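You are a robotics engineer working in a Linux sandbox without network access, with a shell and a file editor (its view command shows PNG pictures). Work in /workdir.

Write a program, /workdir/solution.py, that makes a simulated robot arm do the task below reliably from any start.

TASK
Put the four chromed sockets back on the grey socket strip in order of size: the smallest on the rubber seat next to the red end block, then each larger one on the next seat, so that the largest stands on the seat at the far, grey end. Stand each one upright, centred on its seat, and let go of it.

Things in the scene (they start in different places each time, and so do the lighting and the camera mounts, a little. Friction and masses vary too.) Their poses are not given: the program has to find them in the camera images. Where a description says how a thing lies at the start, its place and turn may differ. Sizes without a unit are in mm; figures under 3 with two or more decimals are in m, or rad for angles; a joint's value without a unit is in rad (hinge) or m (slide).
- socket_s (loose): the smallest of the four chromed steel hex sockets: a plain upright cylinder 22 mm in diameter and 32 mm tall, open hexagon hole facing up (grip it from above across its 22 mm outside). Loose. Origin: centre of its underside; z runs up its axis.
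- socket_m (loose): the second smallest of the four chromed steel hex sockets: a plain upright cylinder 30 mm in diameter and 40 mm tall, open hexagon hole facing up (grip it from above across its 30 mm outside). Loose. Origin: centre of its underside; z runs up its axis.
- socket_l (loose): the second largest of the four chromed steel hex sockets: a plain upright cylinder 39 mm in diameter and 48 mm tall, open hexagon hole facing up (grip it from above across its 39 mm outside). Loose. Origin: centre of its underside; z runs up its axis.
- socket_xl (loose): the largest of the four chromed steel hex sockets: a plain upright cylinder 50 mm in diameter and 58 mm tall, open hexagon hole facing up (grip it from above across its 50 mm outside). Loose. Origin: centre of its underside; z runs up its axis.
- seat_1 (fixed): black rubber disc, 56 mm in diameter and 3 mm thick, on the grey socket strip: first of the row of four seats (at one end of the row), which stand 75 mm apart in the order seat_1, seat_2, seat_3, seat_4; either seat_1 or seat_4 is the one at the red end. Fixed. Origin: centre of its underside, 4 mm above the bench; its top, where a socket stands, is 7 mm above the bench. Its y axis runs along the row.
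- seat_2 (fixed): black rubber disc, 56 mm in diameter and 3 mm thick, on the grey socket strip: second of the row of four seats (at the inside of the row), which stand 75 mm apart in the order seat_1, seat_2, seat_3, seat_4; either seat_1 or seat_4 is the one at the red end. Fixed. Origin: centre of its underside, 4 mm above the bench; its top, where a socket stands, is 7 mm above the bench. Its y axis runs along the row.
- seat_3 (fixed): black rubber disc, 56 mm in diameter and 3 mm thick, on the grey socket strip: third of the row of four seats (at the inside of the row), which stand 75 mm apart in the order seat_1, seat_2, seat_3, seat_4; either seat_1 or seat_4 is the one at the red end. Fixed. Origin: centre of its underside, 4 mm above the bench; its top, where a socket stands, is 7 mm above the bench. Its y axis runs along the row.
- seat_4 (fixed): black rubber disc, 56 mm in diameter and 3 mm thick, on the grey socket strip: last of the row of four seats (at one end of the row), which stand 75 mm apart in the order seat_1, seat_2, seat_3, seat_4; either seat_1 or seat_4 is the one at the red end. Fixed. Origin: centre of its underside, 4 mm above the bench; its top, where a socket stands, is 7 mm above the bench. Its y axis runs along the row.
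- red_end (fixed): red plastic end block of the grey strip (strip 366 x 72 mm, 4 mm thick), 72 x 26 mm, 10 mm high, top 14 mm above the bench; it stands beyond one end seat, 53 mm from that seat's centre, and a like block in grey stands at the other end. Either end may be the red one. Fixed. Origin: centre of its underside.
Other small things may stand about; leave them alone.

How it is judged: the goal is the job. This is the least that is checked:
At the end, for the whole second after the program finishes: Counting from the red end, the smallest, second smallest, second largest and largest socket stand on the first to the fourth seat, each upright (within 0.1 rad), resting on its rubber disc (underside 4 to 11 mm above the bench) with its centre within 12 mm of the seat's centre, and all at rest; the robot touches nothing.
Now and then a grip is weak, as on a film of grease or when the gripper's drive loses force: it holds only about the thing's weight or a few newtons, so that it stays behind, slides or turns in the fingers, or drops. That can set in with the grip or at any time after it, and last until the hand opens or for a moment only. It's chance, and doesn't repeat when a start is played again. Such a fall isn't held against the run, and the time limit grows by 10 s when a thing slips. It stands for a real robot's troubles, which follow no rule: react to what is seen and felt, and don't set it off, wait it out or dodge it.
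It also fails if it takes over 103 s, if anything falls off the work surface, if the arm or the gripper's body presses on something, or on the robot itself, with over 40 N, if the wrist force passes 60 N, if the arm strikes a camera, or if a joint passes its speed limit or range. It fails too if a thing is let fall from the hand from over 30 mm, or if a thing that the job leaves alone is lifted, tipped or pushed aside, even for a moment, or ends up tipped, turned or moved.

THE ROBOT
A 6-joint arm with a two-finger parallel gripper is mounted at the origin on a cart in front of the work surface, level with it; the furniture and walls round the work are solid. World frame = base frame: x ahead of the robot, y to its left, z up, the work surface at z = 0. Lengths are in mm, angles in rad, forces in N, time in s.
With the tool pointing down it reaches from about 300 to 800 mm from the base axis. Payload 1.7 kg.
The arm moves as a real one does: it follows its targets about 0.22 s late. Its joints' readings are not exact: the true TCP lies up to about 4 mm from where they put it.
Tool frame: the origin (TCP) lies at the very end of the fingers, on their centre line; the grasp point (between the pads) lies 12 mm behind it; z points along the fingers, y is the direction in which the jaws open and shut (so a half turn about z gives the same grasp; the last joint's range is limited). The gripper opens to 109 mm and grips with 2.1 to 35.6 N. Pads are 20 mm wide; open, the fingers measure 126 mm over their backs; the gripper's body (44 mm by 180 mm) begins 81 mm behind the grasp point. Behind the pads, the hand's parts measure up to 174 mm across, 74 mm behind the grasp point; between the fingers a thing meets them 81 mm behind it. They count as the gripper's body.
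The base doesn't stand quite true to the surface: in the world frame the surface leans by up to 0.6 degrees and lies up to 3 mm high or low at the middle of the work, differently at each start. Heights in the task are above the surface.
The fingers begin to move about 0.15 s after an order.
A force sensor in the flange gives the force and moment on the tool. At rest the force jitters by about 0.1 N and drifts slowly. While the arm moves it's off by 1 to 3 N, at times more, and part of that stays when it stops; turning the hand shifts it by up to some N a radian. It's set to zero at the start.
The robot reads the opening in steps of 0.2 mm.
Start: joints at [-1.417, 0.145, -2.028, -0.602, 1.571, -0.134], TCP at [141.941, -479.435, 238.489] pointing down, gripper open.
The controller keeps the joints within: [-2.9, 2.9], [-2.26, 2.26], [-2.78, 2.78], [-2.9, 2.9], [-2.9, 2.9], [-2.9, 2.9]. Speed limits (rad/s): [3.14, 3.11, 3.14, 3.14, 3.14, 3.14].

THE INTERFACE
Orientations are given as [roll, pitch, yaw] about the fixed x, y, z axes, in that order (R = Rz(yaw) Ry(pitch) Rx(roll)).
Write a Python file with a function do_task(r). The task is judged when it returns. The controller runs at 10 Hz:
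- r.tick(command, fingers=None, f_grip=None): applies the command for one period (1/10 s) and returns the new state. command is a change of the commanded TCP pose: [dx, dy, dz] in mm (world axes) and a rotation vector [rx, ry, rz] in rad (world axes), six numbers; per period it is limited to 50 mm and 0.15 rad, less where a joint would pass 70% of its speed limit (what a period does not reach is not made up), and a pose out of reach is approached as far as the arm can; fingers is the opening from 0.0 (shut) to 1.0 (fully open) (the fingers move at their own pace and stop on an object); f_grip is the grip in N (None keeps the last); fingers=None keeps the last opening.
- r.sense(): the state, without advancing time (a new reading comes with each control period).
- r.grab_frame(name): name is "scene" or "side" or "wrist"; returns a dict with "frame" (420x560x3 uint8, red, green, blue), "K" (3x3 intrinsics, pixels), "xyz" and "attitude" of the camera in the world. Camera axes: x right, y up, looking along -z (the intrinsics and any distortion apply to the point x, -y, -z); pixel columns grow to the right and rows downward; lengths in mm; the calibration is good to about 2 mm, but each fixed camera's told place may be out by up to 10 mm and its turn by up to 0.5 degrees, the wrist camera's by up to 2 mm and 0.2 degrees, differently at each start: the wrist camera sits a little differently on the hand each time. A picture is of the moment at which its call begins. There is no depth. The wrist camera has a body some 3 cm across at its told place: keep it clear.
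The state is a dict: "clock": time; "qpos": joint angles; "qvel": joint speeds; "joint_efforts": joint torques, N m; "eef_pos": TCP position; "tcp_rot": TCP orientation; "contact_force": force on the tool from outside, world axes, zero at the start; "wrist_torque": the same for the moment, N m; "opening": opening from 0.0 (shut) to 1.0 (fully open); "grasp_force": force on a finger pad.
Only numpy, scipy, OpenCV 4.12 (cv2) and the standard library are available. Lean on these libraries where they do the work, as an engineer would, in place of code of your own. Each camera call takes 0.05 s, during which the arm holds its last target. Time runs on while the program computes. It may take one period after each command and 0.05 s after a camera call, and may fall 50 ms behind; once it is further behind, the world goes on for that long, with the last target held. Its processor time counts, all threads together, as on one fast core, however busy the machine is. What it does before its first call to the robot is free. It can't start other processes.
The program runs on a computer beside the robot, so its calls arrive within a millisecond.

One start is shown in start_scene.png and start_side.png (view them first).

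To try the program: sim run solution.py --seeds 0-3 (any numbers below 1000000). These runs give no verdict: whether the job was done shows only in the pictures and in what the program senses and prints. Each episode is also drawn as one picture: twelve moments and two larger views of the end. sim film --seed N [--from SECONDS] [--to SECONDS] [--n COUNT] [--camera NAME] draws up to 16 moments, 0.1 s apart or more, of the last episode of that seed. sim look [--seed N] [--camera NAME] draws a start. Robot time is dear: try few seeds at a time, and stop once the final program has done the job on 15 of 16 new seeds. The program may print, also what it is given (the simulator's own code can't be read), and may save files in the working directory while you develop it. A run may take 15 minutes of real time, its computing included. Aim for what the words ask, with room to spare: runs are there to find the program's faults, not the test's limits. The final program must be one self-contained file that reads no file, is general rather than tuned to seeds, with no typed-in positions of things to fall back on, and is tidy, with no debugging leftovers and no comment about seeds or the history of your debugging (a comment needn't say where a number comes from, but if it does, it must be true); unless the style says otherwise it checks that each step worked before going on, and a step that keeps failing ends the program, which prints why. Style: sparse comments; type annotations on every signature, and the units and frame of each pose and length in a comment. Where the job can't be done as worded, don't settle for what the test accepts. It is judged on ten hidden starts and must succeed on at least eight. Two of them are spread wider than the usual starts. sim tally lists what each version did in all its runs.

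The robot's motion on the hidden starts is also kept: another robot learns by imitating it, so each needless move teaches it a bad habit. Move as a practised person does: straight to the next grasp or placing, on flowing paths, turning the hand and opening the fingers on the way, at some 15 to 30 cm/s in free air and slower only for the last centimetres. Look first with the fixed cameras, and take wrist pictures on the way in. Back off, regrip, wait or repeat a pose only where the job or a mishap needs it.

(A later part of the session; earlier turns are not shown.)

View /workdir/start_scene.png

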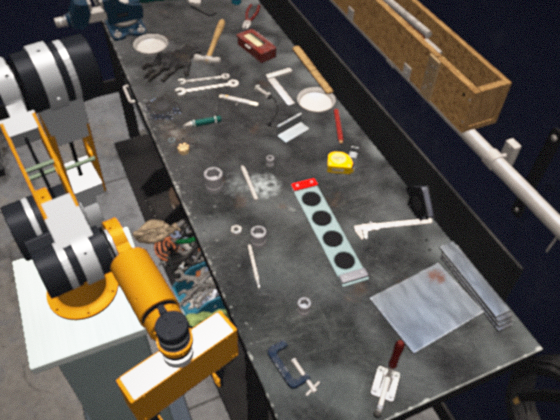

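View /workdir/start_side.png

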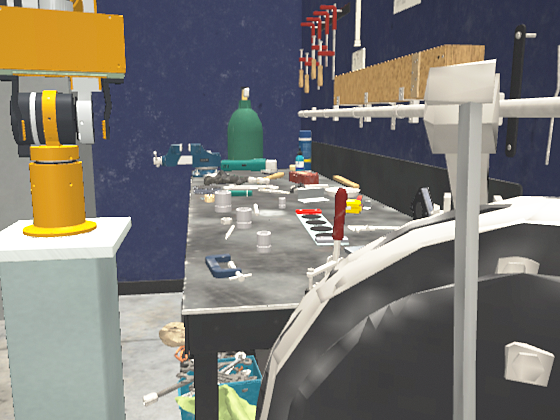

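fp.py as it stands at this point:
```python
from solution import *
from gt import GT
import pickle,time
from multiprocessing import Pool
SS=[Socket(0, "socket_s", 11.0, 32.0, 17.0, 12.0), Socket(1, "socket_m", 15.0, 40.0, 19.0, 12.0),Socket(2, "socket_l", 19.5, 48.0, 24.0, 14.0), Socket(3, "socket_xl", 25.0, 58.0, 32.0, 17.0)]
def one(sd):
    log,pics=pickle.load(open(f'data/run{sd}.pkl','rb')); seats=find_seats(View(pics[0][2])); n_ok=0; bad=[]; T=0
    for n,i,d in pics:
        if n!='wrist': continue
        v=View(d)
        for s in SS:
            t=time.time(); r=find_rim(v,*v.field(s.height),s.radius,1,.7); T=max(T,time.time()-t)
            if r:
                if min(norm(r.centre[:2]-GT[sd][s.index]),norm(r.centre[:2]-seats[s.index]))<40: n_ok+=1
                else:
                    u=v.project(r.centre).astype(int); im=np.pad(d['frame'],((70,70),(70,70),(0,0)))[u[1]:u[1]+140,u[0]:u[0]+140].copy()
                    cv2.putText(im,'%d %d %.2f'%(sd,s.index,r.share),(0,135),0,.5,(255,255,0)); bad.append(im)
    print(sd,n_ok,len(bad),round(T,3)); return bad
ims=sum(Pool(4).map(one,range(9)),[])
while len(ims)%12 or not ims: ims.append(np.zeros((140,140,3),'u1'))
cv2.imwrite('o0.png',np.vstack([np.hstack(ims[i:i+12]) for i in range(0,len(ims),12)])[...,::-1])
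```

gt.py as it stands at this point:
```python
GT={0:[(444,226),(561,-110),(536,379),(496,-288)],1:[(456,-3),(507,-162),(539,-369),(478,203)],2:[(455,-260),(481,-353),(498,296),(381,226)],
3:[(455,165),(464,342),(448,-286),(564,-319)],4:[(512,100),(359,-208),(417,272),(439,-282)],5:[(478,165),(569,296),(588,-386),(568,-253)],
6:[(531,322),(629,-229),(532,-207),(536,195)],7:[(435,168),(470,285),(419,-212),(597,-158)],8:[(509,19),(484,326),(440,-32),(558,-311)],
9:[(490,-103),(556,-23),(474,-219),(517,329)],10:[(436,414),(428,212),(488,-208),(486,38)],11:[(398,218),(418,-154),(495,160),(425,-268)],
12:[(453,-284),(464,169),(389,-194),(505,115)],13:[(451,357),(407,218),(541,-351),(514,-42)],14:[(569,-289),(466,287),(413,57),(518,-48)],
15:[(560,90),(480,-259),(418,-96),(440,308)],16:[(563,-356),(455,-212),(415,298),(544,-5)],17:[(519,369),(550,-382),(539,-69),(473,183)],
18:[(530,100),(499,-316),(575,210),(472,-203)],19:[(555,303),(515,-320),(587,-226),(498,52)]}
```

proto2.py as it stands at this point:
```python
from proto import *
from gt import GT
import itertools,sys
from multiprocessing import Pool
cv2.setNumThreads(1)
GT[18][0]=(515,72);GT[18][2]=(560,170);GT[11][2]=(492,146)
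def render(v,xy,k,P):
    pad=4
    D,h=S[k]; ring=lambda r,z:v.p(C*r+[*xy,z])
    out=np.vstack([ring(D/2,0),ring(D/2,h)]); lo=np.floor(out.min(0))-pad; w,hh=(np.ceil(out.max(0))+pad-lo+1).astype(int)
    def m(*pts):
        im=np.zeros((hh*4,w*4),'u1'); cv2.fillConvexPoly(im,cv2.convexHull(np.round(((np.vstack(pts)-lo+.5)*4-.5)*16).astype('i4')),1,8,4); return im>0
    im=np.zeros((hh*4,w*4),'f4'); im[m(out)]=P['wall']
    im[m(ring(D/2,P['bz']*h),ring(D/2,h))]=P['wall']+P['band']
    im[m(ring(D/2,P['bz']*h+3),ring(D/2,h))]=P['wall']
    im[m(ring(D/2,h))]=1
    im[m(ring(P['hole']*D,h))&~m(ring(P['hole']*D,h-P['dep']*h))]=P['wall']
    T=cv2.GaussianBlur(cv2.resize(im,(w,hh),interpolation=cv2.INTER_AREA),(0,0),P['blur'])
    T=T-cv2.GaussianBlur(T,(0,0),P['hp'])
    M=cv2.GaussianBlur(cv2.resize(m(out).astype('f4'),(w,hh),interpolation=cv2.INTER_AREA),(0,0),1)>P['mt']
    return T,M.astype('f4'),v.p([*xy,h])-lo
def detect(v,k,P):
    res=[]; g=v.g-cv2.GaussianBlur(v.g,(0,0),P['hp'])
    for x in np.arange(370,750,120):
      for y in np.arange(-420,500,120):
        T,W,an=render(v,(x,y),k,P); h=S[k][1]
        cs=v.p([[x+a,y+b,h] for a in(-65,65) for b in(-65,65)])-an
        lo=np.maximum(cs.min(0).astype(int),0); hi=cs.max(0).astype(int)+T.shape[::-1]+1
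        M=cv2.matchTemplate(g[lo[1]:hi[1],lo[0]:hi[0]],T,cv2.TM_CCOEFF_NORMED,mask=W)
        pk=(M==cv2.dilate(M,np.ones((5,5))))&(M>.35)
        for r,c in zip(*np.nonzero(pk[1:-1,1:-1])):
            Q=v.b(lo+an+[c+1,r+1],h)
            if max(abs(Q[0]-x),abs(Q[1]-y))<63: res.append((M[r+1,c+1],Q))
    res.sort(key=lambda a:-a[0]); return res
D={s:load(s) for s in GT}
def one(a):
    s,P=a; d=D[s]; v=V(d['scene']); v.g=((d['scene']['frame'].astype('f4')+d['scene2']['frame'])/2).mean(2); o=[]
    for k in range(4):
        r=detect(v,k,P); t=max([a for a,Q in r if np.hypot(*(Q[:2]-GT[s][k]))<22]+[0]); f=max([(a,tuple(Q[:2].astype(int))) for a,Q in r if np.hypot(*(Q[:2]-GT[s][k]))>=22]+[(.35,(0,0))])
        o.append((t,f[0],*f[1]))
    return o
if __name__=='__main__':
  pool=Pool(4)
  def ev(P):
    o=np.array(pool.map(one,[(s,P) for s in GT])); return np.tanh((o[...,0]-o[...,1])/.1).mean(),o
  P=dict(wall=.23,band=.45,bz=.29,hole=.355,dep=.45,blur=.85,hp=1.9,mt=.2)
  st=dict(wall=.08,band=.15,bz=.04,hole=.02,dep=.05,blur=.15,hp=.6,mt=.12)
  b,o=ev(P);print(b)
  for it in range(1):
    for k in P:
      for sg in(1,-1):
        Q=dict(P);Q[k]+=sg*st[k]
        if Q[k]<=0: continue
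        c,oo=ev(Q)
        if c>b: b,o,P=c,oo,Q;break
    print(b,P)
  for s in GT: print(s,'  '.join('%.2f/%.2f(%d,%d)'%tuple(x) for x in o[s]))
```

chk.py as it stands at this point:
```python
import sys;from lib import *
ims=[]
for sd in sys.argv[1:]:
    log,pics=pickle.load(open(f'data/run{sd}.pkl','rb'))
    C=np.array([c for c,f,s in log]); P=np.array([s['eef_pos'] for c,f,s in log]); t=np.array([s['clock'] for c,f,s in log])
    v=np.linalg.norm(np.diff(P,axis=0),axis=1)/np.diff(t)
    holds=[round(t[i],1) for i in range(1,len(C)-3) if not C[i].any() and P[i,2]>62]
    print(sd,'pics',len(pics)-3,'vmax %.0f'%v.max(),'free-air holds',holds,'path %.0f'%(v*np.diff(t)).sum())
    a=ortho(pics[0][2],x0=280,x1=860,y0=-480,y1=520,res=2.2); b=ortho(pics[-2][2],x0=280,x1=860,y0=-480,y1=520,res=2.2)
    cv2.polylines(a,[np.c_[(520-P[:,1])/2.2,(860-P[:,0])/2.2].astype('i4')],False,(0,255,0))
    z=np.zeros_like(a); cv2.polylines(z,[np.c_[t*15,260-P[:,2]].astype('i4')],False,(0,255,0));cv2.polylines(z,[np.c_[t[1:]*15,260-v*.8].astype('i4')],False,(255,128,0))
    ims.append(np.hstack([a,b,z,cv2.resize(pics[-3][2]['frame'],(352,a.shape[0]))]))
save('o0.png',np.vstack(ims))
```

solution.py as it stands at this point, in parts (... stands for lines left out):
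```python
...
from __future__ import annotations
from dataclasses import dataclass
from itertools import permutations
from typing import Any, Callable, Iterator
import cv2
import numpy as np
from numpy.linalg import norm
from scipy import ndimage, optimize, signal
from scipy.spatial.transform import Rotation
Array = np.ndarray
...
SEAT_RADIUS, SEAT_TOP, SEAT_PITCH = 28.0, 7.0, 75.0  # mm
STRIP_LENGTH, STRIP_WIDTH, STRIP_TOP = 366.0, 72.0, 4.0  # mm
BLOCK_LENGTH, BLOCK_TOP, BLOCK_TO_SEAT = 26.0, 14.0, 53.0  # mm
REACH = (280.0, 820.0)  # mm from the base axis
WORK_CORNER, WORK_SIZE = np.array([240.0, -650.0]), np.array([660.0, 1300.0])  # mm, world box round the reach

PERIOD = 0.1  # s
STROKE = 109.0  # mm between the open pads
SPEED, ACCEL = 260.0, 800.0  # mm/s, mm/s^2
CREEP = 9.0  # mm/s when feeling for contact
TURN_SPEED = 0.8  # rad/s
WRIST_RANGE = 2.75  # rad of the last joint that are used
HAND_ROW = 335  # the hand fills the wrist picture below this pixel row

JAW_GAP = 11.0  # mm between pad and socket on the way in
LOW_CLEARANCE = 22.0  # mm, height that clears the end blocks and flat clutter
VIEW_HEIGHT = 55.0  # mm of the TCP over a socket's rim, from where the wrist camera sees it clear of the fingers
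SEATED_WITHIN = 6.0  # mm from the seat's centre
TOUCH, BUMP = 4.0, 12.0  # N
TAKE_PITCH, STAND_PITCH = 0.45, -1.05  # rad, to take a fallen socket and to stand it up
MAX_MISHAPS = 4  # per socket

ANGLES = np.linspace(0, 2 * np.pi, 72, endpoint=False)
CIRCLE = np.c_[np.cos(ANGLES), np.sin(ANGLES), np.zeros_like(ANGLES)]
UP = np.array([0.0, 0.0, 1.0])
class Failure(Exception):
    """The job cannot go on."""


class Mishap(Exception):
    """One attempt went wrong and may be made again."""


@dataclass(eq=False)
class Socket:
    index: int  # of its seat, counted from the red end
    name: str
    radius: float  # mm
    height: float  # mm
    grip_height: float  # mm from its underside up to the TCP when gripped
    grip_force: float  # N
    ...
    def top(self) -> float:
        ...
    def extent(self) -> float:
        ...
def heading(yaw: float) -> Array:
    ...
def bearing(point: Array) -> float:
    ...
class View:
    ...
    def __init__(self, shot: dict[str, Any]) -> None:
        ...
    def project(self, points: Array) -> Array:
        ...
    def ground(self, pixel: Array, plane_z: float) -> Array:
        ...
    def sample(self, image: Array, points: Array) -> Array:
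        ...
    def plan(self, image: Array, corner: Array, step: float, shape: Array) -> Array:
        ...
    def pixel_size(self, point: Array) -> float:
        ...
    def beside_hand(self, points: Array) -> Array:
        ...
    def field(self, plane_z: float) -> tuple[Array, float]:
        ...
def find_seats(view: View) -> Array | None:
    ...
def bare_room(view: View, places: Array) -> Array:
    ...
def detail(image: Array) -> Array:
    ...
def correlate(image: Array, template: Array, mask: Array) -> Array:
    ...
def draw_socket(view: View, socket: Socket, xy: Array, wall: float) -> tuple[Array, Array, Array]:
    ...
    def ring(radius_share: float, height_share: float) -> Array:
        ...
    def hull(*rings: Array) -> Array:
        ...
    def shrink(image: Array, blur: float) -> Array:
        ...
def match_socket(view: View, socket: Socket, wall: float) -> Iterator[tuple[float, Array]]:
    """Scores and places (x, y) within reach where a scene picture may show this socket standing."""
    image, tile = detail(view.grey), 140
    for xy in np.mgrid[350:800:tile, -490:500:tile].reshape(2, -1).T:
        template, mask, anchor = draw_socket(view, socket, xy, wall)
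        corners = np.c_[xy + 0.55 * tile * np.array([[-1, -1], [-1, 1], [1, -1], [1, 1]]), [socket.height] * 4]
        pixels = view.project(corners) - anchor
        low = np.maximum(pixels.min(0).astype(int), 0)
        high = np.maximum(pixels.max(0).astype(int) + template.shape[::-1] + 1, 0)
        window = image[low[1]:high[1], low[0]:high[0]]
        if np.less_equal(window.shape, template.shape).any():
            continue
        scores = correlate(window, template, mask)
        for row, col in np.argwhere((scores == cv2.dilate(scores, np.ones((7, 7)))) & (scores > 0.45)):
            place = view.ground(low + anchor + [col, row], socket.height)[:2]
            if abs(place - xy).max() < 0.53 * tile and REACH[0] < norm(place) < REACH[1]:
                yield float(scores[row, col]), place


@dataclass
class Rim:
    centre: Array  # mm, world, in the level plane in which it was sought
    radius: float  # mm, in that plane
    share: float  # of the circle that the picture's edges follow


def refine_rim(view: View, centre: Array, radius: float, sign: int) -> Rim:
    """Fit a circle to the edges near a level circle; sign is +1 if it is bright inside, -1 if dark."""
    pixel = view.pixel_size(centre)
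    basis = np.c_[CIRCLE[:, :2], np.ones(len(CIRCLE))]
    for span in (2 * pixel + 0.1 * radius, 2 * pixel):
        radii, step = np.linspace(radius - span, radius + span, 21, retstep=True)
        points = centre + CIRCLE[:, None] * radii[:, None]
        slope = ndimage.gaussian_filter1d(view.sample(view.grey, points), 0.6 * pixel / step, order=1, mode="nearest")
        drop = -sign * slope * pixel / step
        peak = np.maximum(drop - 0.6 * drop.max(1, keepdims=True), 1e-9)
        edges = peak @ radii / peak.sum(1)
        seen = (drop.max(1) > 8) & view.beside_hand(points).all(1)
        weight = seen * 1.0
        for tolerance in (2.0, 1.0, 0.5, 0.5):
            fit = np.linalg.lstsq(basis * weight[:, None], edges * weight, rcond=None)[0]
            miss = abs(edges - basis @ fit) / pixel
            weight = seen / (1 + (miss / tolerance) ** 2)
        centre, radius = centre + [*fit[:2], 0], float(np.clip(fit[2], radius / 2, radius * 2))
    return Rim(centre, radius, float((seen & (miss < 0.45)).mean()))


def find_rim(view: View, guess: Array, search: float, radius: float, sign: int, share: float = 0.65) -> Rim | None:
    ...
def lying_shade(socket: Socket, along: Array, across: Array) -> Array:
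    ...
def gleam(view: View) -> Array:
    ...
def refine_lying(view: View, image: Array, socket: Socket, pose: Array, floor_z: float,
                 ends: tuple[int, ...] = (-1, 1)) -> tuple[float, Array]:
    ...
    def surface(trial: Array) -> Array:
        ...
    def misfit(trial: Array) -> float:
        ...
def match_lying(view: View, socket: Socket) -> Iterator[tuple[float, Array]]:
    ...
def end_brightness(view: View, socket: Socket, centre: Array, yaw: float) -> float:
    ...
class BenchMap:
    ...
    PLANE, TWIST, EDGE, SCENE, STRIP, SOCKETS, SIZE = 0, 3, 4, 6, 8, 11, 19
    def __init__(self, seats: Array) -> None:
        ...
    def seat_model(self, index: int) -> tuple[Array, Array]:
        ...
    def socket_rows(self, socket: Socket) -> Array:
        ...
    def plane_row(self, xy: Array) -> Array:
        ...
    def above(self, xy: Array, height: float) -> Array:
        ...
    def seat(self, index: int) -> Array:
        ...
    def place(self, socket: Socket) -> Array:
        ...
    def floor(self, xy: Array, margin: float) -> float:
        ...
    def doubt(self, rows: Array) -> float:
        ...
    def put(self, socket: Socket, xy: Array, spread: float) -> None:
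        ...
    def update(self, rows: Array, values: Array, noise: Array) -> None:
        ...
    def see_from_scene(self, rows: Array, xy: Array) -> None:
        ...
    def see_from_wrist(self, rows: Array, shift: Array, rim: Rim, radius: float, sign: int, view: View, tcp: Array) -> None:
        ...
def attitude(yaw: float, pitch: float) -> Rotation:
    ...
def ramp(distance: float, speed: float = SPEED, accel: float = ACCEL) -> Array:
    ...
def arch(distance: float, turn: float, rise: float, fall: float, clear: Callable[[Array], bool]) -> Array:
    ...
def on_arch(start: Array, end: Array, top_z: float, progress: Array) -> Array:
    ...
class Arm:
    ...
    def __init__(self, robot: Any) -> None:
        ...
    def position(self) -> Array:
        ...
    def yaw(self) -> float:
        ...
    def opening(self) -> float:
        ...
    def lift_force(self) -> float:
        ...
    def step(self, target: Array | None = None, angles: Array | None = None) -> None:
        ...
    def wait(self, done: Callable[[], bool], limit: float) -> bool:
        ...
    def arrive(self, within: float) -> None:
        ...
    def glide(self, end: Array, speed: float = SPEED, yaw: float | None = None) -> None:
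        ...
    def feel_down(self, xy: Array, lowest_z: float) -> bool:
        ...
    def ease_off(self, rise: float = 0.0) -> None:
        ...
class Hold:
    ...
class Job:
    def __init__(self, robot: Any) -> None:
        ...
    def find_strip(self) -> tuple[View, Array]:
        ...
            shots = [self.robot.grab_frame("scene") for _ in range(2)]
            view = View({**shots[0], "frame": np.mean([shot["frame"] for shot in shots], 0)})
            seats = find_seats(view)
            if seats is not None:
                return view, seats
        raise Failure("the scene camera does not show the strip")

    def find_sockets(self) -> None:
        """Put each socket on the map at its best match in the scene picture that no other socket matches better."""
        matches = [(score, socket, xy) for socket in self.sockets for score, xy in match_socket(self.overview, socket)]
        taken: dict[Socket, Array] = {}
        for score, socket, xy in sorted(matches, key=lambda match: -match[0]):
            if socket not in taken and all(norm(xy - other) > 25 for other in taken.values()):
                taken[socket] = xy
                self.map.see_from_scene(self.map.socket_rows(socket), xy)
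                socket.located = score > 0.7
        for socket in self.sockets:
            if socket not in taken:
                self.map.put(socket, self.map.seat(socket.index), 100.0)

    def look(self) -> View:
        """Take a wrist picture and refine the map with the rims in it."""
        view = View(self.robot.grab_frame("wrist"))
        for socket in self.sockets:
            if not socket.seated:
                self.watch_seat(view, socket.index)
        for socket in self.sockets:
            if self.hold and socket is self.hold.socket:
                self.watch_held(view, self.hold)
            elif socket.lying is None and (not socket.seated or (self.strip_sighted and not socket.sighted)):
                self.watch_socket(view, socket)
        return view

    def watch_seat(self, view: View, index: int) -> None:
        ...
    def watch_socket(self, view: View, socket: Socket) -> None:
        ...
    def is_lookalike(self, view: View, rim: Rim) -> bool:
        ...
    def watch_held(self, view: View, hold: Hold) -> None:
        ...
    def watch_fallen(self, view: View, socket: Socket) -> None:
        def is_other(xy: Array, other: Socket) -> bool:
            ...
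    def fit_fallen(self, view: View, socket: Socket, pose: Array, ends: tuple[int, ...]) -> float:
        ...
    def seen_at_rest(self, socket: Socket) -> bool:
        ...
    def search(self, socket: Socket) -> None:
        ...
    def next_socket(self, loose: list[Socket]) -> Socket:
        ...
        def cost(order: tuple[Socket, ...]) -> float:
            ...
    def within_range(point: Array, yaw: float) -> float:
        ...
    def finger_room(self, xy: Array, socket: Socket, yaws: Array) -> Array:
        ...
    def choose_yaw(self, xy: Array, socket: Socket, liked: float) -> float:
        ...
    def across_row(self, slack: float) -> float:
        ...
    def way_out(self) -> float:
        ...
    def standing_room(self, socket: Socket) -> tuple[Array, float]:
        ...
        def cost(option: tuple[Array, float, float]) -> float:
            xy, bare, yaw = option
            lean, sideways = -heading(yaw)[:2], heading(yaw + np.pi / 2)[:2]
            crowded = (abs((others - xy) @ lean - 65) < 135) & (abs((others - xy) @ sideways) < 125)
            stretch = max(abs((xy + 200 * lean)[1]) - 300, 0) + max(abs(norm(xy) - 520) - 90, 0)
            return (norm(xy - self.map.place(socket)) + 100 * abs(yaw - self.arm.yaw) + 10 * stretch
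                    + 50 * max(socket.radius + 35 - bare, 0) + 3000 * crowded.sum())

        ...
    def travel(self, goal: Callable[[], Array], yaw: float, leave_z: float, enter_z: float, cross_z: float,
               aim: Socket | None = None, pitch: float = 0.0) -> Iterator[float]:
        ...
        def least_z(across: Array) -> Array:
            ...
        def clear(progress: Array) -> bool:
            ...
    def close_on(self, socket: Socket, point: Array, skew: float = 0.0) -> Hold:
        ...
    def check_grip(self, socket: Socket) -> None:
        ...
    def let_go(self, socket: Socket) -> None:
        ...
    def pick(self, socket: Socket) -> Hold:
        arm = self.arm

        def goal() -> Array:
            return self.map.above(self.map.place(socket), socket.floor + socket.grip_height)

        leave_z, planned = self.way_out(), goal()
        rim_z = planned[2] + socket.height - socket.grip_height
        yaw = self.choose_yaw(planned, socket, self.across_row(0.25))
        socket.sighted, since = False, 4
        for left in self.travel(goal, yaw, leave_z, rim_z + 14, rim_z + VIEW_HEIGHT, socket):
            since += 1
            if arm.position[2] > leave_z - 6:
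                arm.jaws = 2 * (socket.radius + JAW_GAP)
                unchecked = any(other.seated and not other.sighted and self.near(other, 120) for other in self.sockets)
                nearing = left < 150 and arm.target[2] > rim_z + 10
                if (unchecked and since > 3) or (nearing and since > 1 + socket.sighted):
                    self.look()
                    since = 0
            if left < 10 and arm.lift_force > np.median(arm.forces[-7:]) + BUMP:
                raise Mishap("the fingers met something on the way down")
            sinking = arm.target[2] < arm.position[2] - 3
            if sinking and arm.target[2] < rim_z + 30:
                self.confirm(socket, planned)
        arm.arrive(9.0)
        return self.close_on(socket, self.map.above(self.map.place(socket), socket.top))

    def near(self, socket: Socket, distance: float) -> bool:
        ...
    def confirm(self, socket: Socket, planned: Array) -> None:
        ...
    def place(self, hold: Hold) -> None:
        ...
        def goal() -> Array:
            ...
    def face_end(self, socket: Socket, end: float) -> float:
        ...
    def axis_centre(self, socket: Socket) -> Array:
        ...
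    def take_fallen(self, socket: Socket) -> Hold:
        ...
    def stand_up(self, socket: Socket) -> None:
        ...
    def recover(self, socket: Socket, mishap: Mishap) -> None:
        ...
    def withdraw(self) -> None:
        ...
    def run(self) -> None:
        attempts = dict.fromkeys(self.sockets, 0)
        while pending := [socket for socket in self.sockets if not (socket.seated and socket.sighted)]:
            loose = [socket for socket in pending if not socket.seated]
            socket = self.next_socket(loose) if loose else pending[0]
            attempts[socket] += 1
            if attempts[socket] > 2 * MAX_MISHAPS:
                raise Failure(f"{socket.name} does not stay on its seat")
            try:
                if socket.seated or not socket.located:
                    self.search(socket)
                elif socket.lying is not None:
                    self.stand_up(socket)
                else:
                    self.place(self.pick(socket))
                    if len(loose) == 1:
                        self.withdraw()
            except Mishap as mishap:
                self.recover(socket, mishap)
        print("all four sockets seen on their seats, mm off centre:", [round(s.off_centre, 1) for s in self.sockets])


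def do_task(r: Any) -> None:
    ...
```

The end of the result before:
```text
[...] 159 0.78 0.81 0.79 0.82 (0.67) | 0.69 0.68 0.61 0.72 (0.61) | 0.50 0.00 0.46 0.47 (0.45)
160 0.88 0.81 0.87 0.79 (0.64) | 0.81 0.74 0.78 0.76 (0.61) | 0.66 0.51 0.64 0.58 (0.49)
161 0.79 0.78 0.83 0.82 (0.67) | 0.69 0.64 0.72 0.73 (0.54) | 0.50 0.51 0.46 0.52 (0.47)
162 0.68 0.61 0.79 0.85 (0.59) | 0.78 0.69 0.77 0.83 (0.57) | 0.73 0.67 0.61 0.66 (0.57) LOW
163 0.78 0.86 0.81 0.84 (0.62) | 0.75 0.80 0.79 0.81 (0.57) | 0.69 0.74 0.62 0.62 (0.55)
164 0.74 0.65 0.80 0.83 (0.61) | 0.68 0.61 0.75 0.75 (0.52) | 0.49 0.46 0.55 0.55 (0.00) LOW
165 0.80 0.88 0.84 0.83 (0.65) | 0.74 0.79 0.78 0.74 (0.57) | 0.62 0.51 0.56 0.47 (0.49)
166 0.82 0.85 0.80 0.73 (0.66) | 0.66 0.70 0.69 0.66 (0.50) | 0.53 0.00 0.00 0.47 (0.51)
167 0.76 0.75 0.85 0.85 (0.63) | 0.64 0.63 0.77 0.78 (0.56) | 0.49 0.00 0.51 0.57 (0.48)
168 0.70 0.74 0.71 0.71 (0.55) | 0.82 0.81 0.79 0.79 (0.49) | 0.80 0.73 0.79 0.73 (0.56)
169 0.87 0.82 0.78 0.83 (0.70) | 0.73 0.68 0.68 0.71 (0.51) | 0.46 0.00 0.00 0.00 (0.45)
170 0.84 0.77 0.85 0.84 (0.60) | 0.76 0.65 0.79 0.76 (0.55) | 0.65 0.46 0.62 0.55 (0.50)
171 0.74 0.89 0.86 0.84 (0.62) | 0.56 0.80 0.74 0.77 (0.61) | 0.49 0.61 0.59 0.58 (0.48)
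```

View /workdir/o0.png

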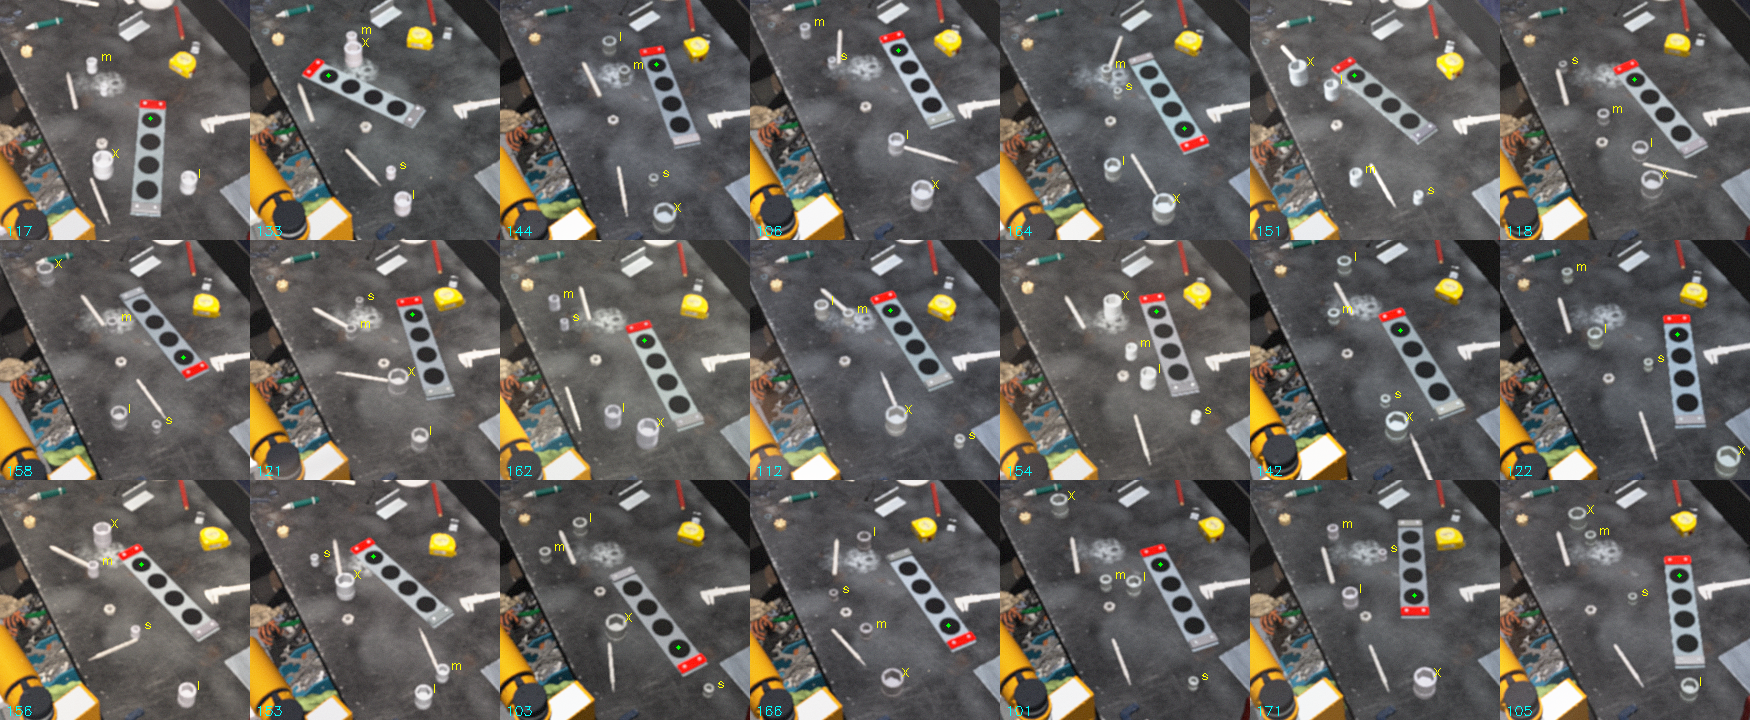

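```bash
cd /workdir; python3 - <<'E'
s=open('solution.py').read()
def rep(a,b):
    global s
    assert s.count(a)==1,(s.count(a),a); s=s.replace(a,b)
a=s.index("    def find_sockets(self)"); b=s.index("    def look(self)")
s=s[:a]+'''    def find_sockets(self) -> None:
        """Map the sockets from the scene picture, trying brighter walls where the light calls for it."""
        best: dict[Socket, tuple[float, Array]] = {}
        for wall in (0.3, 0.6, 0.9):
            found = assign_sockets(self.overview, self.sockets, wall)
            best = max(best, found, key=lambda matches: sum(score for score, _ in matches.values()))
            if sum(score > 0.75 for score, _ in best.values()) == len(self.sockets):
                break
        for socket in self.sockets:
            if socket in best:
                score, xy = best[socket]
                self.map.see_from_scene(self.map.socket_rows(socket), xy)
                socket.located = score > 0.7
            else:
                self.map.put(socket, self.map.seat(socket.index), 100.0)

'''+s[b:]
rep('''@dataclass
class Rim:''','''def assign_sockets(view: View, sockets: list[Socket], wall: float) -> dict[Socket, tuple[float, Array]]:
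    """Each socket's best score and place (x, y) in a scene picture that no other socket matches better."""
    matches = [(score, socket, xy) for socket in sockets for score, xy in match_socket(view, socket, wall)]
    found: dict[Socket, tuple[float, Array]] = {}
    for score, socket, xy in sorted(matches, key=lambda match: -match[0]):
        if socket not in found and all(norm(xy - other) > 25 for _, other in found.values()):
            found[socket] = score, xy
    return found


@dataclass
class Rim:''')
rep("(scores > 0.45)","(scores > 0.6)")
rep("if socket.seated or not socket.located:","if socket.seated:")
rep("CREEP = 9.0","CREEP = 7.5")
rep("TOUCH, BUMP = 4.0, 12.0","TOUCH, BUMP = 3.0, 12.0")
rep("(drop.max(1) > 8)","(drop.max(1) > 4)")
rep('''        yaw = self.choose_yaw(planned, socket, self.across_row(0.25))
''','''        liked = self.across_row(0.25)
        if abs(planned[1]) > CROWDED_Y:
            square = np.copysign(np.pi / 2, liked)
            liked = np.clip(liked, square - 0.1, square + 0.1)
        yaw = self.choose_yaw(planned, socket, liked)
''')
rep("SEATED_WITHIN = 6.0","CROWDED_Y = 330.0  # mm to either side, beyond which the hand's long side is kept square to the bench, clear of tall tools\nSEATED_WITHIN = 6.0")
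rep("- 300, 0) +","- CROWDED_Y, 0) +")
open('solution.py','w').write(s)
E
python3 - <<'E'
from solution import *
import pickle
SS=[Socket(0, "socket_s", 11.0, 32.0, 17.0, 12.0), Socket(1, "socket_m", 15.0, 40.0, 19.0, 12.0),Socket(2, "socket_l", 19.5, 48.0, 24.0, 14.0), Socket(3, "socket_xl", 25.0, 58.0, 32.0, 17.0)]
log,pics=pickle.load(open('data/run20.pkl','rb')); v=View(pics[0][2]); A=assign_sockets(v,SS,.9); seats=find_seats(v)
for s in SS:
  for g in (np.r_[A[s][1],s.height],np.r_[seats[s.index],s.height+7]):
    o=[]
    for n,i,d in pics:
        v=View(d)
        if n=='wrist' and v.beside_hand(g) and (r:=find_rim(v,g,25,s.radius,1,.35)): o.append('%.2f/%.2f(%d,%d)'%(r.share,r.radius/s.radius,*r.centre[:2]))
    print(s.name,*o)
E
sed -i 's/,1,.7)/,1,.5)/; s/^            if r:/            if r and norm((v.ground(v.project(r.centre),log[i-1][2]["eef_pos"][2]+20)-log[i-1][2]["eef_pos"])[:2])>20:/' fp.py; python3 fp.py
```

View /workdir/o0.png

```text
socket_s 0.67/0.99(431,222) 0.81/0.98(432,222) 0.75/0.98(432,222) 0.78/0.98(432,223) 0.82/0.98(432,224)
socket_s 0.39/1.07(531,8) 0.83/0.99(535,-1) 0.78/0.99(536,-2) 0.58/0.95(538,-3) 0.74/0.96(537,-3) 0.64/0.97(536,-3)
socket_m 0.96/0.98(419,370) 0.93/0.98(419,370) 0.93/0.98(419,370) 0.94/0.98(419,370)
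socket_m 0.64/0.98(518,49) 0.81/0.98(533,71) 0.81/0.98(534,71) 0.78/0.98(534,71) 0.76/0.98(534,71)
socket_l 0.49/0.98(383,-173) 0.57/0.98(386,-173) 0.86/1.00(385,-170) 0.92/1.00(385,-170) 0.94/1.00(385,-170) 0.92/1.00(385,-170)
socket_l 0.42/1.03(529,144) 0.69/0.98(531,147) 0.36/0.99(530,146) 0.79/0.98(531,146) 0.76/0.98(531,146) 0.79/0.98(531,146)
socket_xl 0.93/1.00(524,-228) 0.93/1.01(524,-228) 0.93/1.00(524,-228) 0.90/1.01(524,-228)
socket_xl 0.76/0.99(528,221) 0.75/0.99(528,221) 0.75/0.99(528,222) 0.81/1.00(528,223) 0.81/1.00(528,222) 0.67/0.99(529,222) 0.40/0.99(527,221) 0.40/0.98(527,220) 0.42/0.98(527,220)
1 36 0 0.049
7 29 8 0.048
3 27 3 0.052
6 35 2 0.045
2 32 6 0.049
5 24 1 0.05
0 26 9 0.054
4 18 1 0.053
8 37 3 0.053
```

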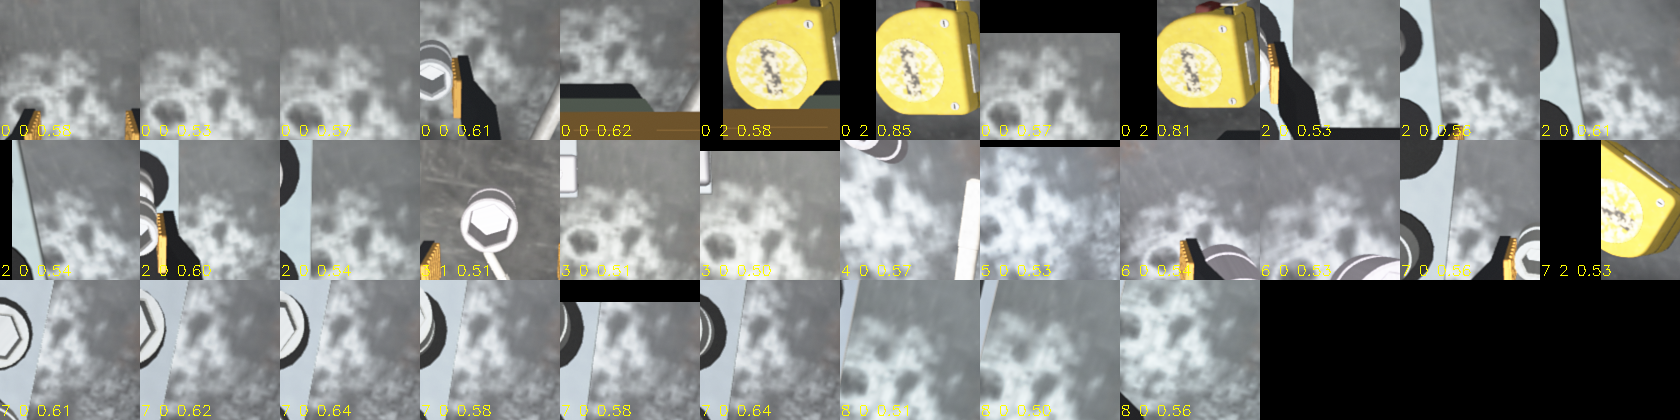

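```bash
cd /workdir; python3 - <<'E'
s=open('solution.py').read()
def rep(a,b):
    global s
    assert s.count(a)==1,(s.count(a),a); s=s.replace(a,b)
rep("    share: float  # of the circle that the picture's edges follow\n","    share: float  # of the circle that the picture's edges follow\n    sharpness: float  # grey levels per pixel that the best quarter of it reaches\n")
rep("    return Rim(centre, radius, float((seen & (miss < 0.45)).mean()))","    follows = seen & (miss < 0.45)\n    return Rim(centre, radius, float(follows.mean()), float(np.percentile(drop.max(1) * follows, 75)))")
open('solution.py','w').write(s)
E
cat > fp2.py <<'E'
from solution import *
from gt import GT
import pickle
from multiprocessing import Pool
SS=[Socket(0, "socket_s", 11.0, 32.0, 17.0, 12.0), Socket(1, "socket_m", 15.0, 40.0, 19.0, 12.0),Socket(2, "socket_l", 19.5, 48.0, 24.0, 14.0), Socket(3, "socket_xl", 25.0, 58.0, 32.0, 17.0)]
GT[20]=[(438,219),(425,364),(391,-175),(534,-230)]
def one(sd):
    log,pics=pickle.load(open(f'data/run{sd}.pkl','rb')); seats=find_seats(View(pics[0][2])); ok=[];bad=[];se=[]
    for n,i,d in pics:
        if n!='wrist': continue
        v=View(d); tcp=log[i-1][2]["eef_pos"]
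        for s in SS:
            if v.beside_hand(np.r_[seats[s.index],7]) and (r:=find_rim(v,np.r_[seats[s.index],7],25,28,-1)): se.append(round(r.sharpness))
            r=find_rim(v,*v.field(s.height),s.radius,1,.55)
            if r and norm((v.ground(v.project(r.centre),tcp[2]+20)-tcp)[:2])>20:
                (ok if min(norm(r.centre[:2]-GT[sd][s.index]),norm(r.centre[:2]-seats[s.index]))<30 else bad).append(round(r.sharpness))
    print(sd,sorted(ok)[:6],sorted(bad),sorted(se)[:3])
Pool(4).map(one,[*range(9),20])
E
python3 fp2.py
```

```text
1 [42, 42, 43, 43, 43, 45] [] [57, 57, 57]
6 [20, 50, 56, 57, 57, 57] [] [72, 72, 73]
2 [27, 27, 34, 39, 40, 42] [9, 9, 10, 10, 11] [62, 65, 65]
5 [57, 57, 57, 62, 63, 63] [] [69, 69, 70]
0 [29, 29, 30, 31, 42, 42] [7, 8, 9, 9, 9, 10, 19, 21, 21] [68, 68, 68]
4 [51, 59, 60, 61, 63, 63] [11] [84, 87, 89]
8 [22, 44, 45, 48, 52, 54] [9, 9, 10] [56, 58, 61]
3 [48, 49, 49, 49, 49, 50] [10, 10] [67, 68, 70]
7 [62, 62, 63, 64, 65, 65] [9, 9, 10, 10, 10, 10, 10] [70, 71, 72]
20 [38, 39, 40, 40, 42, 43] [] [54, 54, 55]
```

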